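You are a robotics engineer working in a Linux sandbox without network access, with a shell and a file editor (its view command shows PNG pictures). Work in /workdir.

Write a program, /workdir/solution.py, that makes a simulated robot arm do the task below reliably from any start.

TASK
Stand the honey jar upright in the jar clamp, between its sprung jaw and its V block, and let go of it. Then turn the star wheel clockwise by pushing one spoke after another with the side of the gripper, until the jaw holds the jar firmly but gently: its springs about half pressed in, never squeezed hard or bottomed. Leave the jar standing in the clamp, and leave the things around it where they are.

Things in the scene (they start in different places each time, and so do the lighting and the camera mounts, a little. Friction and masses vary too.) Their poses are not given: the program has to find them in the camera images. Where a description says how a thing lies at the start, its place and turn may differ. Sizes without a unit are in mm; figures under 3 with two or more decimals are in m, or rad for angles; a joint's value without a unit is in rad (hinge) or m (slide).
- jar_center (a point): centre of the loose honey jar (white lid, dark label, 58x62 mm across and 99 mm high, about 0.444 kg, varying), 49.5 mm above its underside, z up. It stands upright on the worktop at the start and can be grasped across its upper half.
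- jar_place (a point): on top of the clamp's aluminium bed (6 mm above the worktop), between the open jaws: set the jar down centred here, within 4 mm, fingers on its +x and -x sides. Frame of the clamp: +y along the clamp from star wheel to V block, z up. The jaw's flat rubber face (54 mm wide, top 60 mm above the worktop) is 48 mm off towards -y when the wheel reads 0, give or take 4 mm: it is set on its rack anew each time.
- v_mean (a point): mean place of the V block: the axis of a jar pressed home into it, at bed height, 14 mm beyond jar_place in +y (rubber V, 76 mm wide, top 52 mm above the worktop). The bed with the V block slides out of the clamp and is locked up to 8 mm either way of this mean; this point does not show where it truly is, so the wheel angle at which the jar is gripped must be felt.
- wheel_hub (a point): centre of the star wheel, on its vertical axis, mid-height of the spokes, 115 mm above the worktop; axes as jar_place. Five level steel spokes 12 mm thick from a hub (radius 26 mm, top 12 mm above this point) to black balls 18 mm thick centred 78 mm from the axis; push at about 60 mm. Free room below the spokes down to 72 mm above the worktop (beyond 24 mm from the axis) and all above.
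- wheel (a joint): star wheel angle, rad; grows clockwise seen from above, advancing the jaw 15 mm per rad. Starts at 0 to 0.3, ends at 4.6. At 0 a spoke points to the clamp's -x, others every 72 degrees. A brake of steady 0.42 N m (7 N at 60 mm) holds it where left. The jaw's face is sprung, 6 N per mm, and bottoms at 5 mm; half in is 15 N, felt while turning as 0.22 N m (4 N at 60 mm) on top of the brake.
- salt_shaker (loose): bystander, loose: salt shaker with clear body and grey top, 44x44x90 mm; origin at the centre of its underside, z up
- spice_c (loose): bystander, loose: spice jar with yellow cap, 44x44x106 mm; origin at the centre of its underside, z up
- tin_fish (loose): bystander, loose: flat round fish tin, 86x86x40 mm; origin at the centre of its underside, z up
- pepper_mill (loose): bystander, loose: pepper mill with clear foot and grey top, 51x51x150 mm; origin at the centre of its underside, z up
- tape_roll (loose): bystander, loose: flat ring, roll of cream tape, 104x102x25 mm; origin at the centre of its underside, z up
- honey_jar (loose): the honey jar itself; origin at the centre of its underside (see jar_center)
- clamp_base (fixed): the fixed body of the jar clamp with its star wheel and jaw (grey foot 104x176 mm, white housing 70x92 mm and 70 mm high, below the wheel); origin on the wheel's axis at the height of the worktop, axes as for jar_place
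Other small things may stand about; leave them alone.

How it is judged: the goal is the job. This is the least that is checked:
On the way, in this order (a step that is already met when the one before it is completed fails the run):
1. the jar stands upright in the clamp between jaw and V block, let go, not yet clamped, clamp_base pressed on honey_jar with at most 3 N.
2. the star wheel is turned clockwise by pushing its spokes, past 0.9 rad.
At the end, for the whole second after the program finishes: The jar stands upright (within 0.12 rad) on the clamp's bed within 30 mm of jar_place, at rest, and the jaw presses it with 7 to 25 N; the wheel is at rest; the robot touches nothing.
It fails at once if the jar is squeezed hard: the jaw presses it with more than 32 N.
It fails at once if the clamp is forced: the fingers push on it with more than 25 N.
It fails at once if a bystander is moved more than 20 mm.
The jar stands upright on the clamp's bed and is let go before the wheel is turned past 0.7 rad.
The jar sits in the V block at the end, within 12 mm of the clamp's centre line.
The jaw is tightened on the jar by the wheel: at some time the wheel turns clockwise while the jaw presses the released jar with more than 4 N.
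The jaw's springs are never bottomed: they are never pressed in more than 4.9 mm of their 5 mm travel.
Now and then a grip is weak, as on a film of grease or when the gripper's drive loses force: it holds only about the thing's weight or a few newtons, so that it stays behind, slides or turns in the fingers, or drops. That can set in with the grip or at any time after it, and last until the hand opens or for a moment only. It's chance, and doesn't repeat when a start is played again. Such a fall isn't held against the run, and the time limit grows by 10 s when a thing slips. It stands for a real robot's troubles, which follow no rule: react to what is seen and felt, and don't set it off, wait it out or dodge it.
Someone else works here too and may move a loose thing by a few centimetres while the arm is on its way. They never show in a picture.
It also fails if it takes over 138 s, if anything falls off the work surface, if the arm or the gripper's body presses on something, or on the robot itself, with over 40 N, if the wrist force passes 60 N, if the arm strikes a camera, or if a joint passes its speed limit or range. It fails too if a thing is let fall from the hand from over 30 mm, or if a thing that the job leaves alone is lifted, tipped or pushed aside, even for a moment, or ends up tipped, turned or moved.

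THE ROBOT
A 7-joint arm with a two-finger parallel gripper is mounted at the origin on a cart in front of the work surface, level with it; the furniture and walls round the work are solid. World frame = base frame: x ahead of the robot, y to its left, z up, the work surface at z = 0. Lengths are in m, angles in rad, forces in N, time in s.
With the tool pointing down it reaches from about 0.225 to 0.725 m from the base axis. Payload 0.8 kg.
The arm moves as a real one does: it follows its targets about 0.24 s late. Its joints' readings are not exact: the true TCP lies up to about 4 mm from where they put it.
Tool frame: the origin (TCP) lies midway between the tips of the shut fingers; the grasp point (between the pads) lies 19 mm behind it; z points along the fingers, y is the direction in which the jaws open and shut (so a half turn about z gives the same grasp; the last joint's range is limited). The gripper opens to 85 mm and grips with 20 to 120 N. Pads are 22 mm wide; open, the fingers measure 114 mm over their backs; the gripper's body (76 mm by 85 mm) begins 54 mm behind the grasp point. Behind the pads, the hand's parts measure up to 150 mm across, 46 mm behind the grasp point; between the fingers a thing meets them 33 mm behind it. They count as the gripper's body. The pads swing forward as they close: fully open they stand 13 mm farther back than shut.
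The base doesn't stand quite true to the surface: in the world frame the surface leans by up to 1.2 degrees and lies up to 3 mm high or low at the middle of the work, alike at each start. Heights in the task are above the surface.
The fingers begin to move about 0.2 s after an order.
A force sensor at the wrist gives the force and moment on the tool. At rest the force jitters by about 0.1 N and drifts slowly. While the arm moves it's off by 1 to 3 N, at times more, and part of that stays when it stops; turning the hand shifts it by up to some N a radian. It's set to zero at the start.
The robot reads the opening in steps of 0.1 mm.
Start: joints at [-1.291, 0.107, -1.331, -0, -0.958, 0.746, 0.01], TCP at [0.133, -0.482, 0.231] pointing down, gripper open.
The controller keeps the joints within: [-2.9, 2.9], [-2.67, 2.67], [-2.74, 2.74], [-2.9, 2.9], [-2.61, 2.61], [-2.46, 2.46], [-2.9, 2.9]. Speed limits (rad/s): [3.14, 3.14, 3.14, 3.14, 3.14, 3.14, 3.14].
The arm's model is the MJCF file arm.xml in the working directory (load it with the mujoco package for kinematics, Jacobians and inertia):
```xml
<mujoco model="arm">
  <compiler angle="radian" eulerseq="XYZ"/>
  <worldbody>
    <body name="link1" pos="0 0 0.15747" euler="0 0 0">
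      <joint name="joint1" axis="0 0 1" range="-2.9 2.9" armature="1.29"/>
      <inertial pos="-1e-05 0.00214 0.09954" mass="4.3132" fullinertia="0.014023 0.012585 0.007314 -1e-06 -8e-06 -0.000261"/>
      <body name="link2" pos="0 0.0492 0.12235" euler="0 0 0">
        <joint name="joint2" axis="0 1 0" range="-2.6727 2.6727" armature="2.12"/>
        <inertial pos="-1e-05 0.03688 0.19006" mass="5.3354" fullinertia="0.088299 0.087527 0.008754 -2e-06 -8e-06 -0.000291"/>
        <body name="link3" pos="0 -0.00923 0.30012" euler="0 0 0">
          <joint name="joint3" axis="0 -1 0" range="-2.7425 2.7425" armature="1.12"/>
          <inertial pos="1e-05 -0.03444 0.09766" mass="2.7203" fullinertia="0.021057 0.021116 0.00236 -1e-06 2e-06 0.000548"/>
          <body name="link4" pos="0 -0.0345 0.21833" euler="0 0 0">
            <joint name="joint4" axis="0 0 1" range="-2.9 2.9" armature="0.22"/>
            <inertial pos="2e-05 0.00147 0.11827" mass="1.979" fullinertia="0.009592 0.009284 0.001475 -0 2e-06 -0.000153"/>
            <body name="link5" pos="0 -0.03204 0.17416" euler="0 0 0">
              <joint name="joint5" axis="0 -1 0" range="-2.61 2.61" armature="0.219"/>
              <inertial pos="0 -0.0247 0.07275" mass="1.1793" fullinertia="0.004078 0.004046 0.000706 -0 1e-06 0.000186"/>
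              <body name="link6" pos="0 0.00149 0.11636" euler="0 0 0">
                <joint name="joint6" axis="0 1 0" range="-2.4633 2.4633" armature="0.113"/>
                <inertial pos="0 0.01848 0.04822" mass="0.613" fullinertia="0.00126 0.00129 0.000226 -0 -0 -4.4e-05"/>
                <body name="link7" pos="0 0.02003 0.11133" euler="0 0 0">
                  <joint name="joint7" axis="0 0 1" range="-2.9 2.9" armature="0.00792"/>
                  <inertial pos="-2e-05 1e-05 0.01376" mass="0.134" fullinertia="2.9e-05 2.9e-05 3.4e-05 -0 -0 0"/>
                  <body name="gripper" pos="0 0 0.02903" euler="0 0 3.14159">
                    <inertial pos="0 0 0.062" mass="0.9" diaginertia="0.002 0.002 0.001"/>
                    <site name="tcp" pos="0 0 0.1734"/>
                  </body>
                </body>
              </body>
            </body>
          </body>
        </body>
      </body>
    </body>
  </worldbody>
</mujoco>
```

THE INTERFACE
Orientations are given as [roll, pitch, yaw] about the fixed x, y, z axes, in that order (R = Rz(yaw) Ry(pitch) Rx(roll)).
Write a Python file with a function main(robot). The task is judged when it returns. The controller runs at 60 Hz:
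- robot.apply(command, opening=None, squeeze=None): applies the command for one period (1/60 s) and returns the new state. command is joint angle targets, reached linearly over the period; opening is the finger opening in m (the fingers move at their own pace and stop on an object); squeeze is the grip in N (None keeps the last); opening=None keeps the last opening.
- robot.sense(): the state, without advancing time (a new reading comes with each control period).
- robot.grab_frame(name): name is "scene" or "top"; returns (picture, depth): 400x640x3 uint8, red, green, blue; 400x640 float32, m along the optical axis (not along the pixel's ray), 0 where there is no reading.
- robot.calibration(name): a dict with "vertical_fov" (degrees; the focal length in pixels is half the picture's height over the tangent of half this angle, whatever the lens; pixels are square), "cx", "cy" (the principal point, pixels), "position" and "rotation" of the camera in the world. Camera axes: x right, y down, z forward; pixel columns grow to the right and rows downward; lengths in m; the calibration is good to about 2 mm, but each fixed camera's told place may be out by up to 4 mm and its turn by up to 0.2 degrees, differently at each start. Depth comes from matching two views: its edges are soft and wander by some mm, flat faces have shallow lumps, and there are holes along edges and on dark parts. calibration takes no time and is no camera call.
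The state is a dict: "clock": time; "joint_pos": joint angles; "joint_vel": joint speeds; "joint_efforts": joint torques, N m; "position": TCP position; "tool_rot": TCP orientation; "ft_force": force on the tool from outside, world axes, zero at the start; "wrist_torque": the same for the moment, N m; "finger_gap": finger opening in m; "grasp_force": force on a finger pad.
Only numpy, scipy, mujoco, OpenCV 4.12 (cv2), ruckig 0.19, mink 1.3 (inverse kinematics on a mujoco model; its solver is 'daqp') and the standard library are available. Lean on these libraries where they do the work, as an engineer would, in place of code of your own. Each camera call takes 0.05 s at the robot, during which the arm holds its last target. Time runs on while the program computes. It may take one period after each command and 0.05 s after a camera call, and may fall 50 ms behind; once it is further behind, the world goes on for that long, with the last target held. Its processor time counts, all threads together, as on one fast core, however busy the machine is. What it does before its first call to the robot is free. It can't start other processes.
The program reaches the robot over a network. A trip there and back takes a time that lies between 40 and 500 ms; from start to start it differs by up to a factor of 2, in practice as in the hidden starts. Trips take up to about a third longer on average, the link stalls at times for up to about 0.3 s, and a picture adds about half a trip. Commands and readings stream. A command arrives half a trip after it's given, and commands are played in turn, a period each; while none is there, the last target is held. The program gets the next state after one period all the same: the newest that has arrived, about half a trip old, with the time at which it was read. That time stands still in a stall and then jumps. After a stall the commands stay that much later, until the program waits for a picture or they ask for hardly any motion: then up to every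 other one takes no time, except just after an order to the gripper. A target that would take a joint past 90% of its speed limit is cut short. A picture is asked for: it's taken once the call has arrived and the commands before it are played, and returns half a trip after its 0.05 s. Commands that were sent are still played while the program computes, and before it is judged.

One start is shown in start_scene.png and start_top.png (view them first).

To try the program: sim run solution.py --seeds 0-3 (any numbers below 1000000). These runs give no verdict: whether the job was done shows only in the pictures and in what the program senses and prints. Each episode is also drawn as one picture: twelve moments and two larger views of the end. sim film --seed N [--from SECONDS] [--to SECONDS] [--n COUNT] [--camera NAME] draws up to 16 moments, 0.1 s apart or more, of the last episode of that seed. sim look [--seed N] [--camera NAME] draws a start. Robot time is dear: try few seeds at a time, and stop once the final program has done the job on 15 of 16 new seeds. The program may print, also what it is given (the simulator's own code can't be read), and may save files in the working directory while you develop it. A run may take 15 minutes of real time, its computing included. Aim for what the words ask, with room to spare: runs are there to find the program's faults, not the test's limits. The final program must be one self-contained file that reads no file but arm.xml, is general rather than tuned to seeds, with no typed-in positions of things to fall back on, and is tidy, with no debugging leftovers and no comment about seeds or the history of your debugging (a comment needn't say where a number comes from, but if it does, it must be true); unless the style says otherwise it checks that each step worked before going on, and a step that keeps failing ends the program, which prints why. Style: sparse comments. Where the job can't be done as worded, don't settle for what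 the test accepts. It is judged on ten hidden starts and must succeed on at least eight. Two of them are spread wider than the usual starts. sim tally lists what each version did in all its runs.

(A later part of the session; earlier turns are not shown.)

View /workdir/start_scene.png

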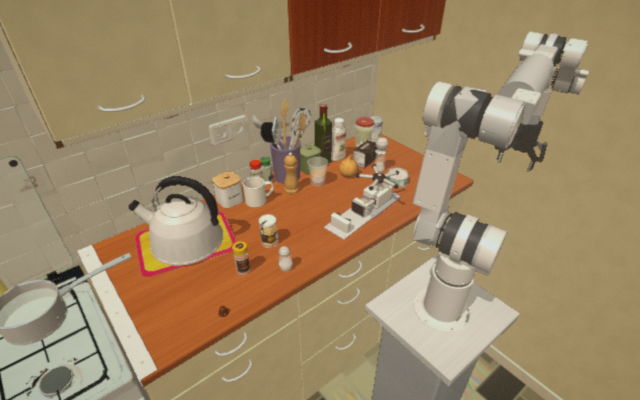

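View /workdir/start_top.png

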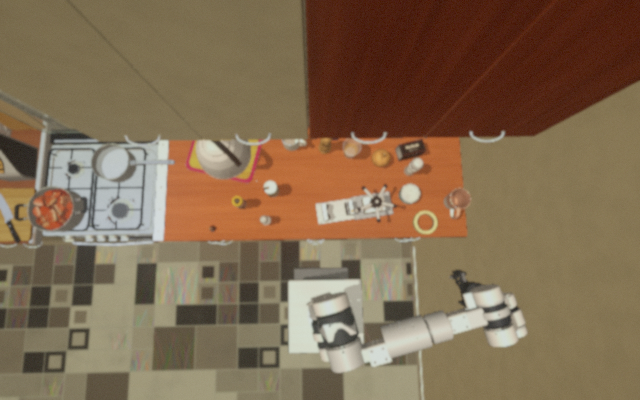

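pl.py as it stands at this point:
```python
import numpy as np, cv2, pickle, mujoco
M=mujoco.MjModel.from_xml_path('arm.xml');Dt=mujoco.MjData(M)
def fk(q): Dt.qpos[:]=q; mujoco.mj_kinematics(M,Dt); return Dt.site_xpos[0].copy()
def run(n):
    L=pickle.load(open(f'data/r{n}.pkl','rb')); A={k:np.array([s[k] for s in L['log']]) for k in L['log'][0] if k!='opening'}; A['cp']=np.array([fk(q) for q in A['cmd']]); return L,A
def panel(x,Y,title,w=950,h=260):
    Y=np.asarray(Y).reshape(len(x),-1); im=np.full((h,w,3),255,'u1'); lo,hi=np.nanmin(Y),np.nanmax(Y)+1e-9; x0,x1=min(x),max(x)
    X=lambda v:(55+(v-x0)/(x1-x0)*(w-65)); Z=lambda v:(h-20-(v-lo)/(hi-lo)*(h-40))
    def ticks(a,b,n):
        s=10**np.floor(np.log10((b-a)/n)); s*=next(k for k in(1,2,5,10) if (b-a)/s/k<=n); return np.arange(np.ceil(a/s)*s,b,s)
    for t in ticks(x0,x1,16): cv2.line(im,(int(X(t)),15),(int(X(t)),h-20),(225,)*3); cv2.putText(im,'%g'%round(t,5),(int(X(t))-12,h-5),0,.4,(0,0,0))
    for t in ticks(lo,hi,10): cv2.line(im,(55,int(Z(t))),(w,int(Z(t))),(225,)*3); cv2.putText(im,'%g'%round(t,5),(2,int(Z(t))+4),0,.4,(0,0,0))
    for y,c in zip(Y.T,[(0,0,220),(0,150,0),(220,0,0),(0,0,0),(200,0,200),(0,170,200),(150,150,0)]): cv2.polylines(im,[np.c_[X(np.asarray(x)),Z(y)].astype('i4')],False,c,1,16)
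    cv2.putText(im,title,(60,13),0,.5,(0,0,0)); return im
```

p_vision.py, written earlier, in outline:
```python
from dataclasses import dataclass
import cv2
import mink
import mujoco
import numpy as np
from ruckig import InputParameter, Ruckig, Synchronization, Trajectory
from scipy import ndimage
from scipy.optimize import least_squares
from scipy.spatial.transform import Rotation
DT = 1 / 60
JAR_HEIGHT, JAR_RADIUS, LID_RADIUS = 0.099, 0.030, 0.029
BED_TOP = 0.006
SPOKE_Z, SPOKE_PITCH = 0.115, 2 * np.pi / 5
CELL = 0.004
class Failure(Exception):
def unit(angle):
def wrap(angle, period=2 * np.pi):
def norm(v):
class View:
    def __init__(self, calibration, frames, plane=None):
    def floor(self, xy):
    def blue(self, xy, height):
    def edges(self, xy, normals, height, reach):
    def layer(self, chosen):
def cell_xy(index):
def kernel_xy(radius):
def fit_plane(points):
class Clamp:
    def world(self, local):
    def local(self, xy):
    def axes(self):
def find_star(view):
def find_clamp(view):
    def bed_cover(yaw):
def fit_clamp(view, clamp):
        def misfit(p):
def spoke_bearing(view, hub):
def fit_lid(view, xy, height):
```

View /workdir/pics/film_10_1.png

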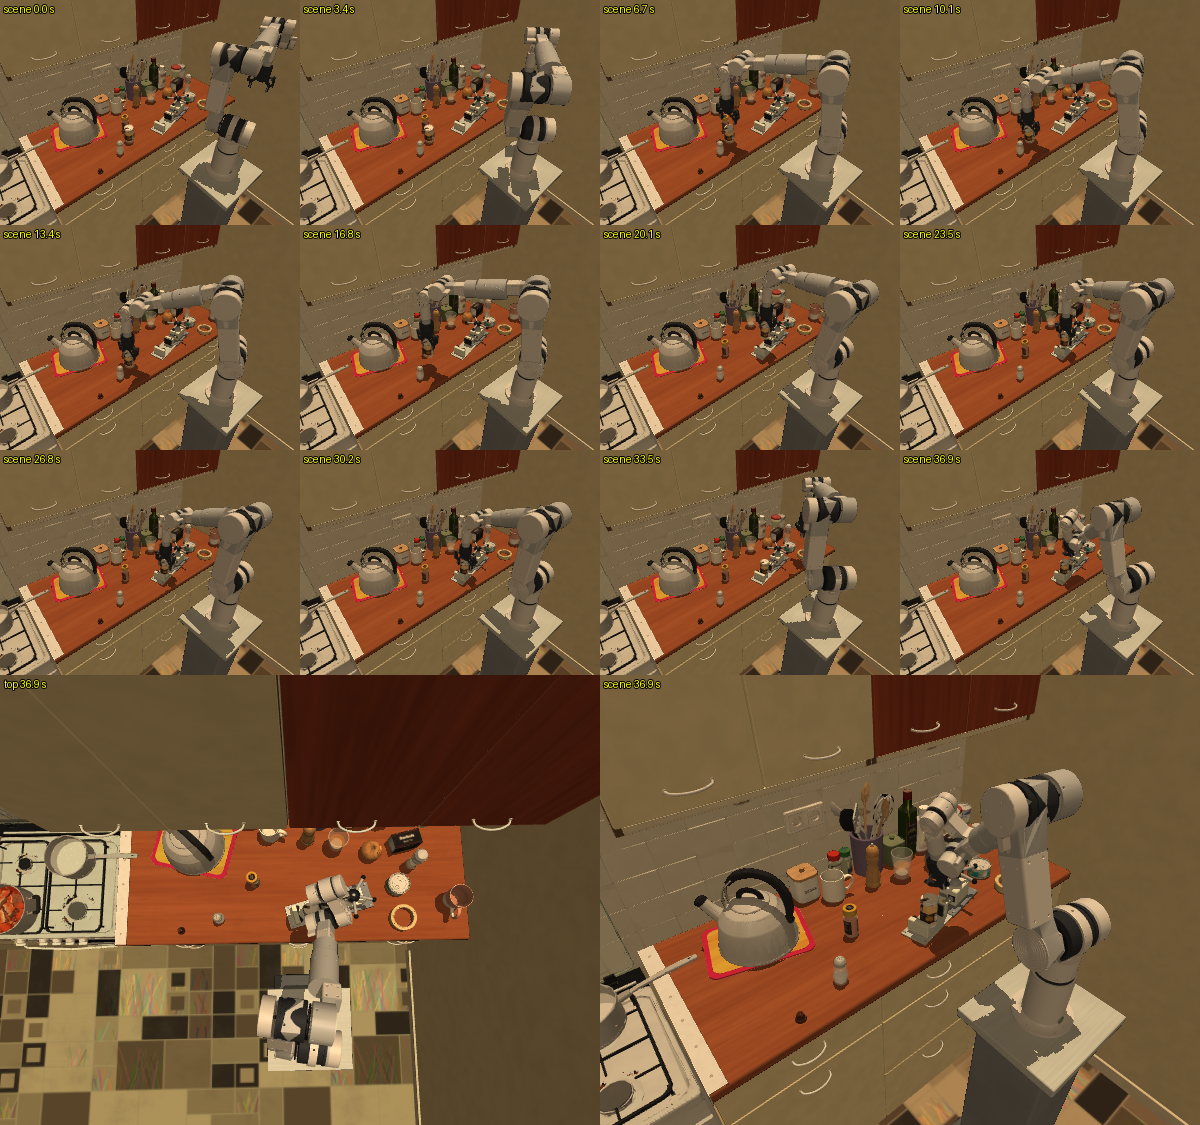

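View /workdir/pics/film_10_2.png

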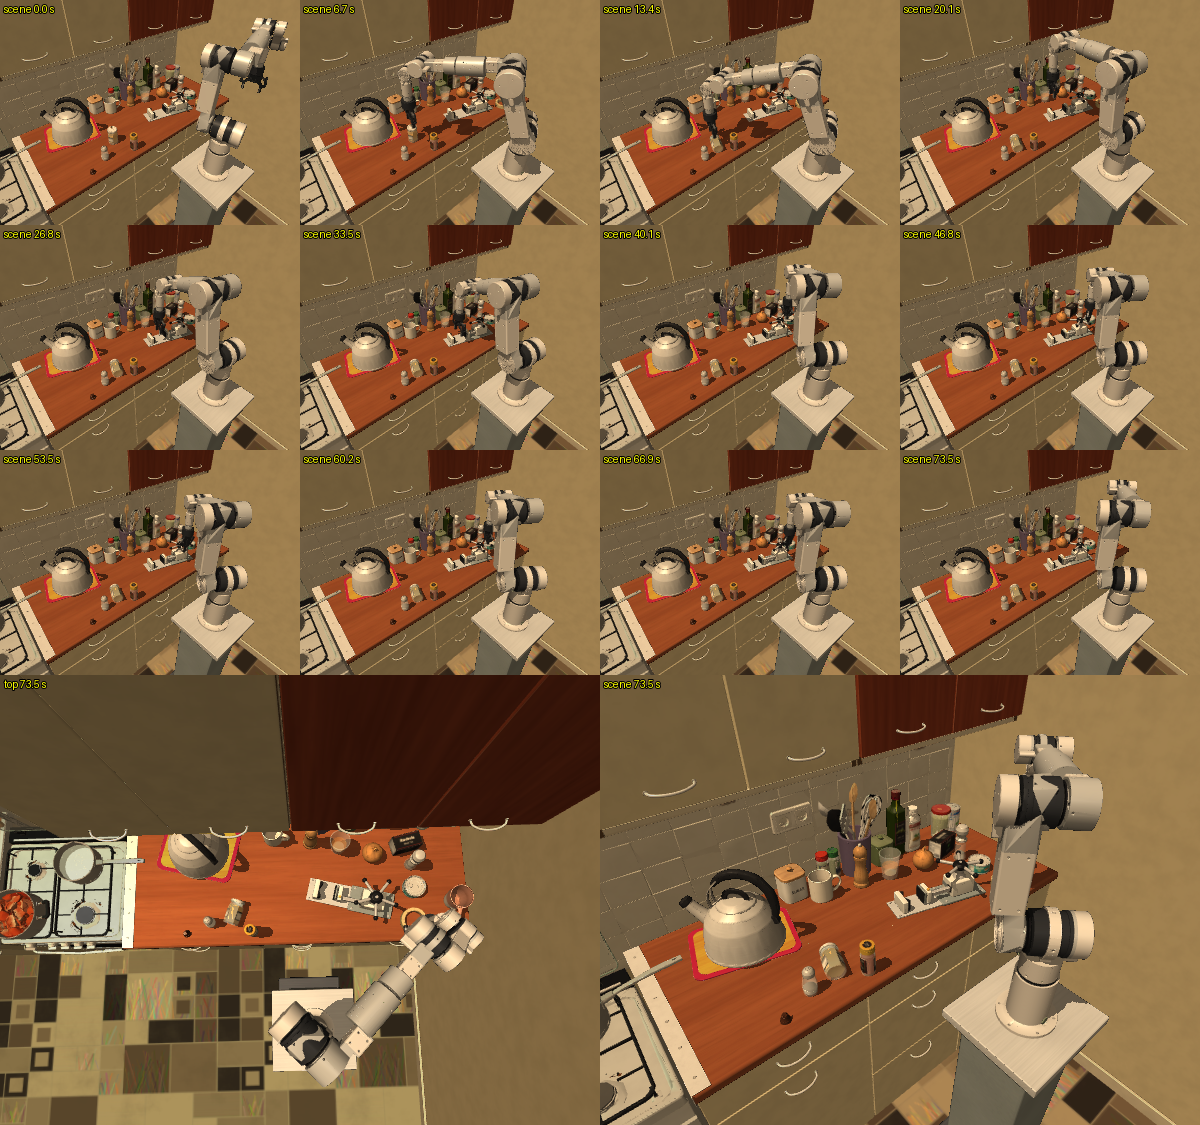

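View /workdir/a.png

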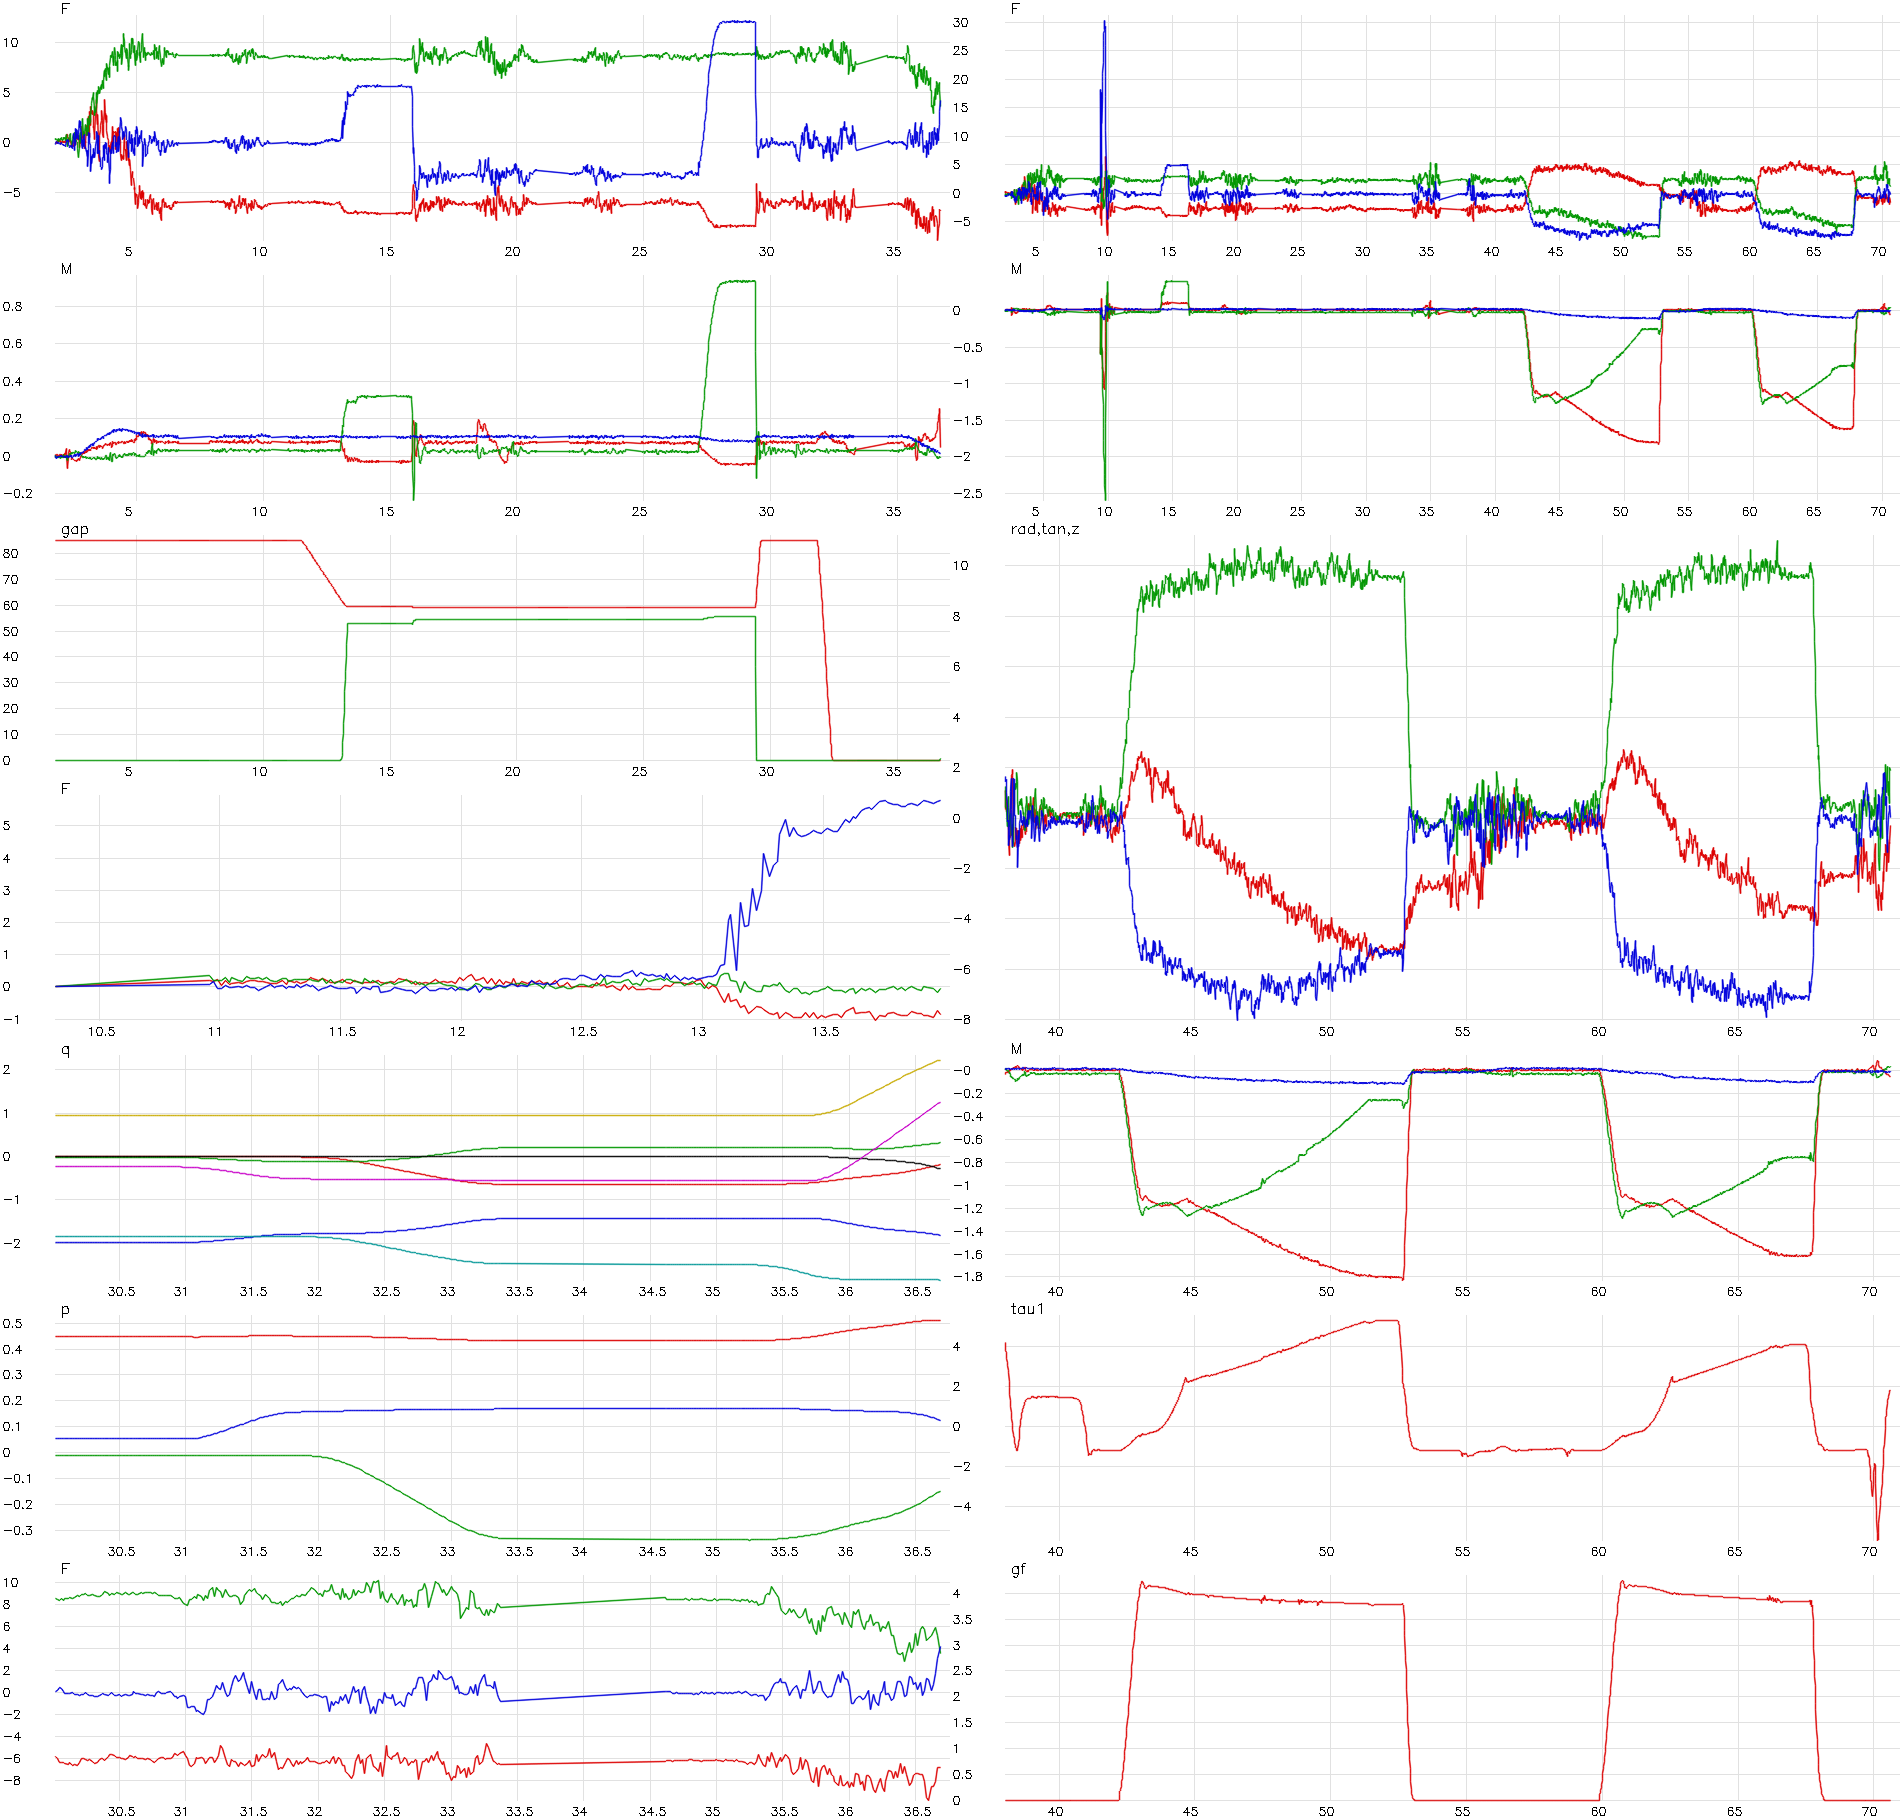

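```bash
cd /workdir; cat > t3.py <<'E'
from pl import *
from p_vision import *
np.set_printoptions(precision=1,suppress=True,linewidth=200)
ims=[]
for n,mx in((7532,10),(1449,3)):
    L,A=run(n); pls={}
    for k in (0,2): pls[L['frames'][k][0]]=View(L['cal'][L['frames'][k][0]],[L['frames'][k][2]]).plane
    for nm,i,f in L['frames'][3:3+mx]:
        V=View(L['cal'][nm],[f],pls[nm]); p=A['cp'][i-1]
        if p[1]<-.2: p=np.array([.445,-.01,.1]); c=find_clamp(V) if nm=='top' else fit_clamp(V,c); print(c.local(find_lid(V,.006,p[:2])[0][0])*1e3)
        base=p[2]-.052 if A['grasp_force'][i-1]>5 else 0
        r=find_lid(V,base,p[:2]); print(nm,p*1e3,r[0][0]*1e3,r[0][1],r[1],r[3]*1e3)
        l=(p+[0,0,.02]-V.origin)@V.rot; u,v=(l[:2]/l[2]*V.focal+V.centre).astype(int); s=np.s_[v-40:v+40,u-32:u+32]
        d=cv2.applyColorMap(np.clip((f[1][s]-l[2]+.1)/.25*255,0,255).astype('u1'),cv2.COLORMAP_TURBO); d[f[1][s]==0]=0
        ims.append(np.vstack([cv2.resize(f[0][s][...,::-1],None,fx=5,fy=5,interpolation=cv2.INTER_CUBIC),cv2.resize(d,None,fx=5,fy=5,interpolation=0)]))
cv2.imwrite('a.png',np.vstack([np.hstack(ims[:6]),np.hstack(ims[6:12])]))
E
python t3.py
```

View /workdir/a.png

```text
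scene [478.2 245.4 130. ] [475.1 246.6] 0.4166666666666667 0.21948797 [480. 248.]
top [478.2 245.4 130. ] [653.6 745.7] 0.0625 2.0816682e-16 [652. 732.]
scene [478.2 245.4  48.4] [401.1 335.6] 0.20833333333333334 0.075862065 [404. 336.]
scene [478.2 245.4  48.4] [406.9 335.7] 0.2708333333333333 0.22068965 [412. 336.]
scene [449.9 -11.4 130. ] [488.7  -7.4] 0.20833333333333334 0.08939394 [480.  -4.]
top [449.9 -11.4 130. ] [402.2  47.2] 0.2708333333333333 0.0068965517 [408.  64.]
scene [449.9 -11.4  65.6] [ 463.8 -103.2] 0.041666666666666664 0.09801462 [472. -92.]
[  5.6 164.3]
top [445. -10. 100.] [452.2  -6.7] 0.4583333333333333 0.937931 [448.  -4.]
[  1.3 165. ]
scene [445. -10. 100.] [462.1 -19.4] 0.9375 0.80632186 [452. -12.]
scene [504.9 293.1 130. ] [521.2 314.9] 0.25 0.12230931 [536. 308.]
top [504.9 293.1 130. ] [482.6 409.9] 0.5625 0.0068965517 [492. 428.]
scene [504.9 293.1  51.6] [407.5 384.4] 0.125 0.0068965517 [404. 384.]
```

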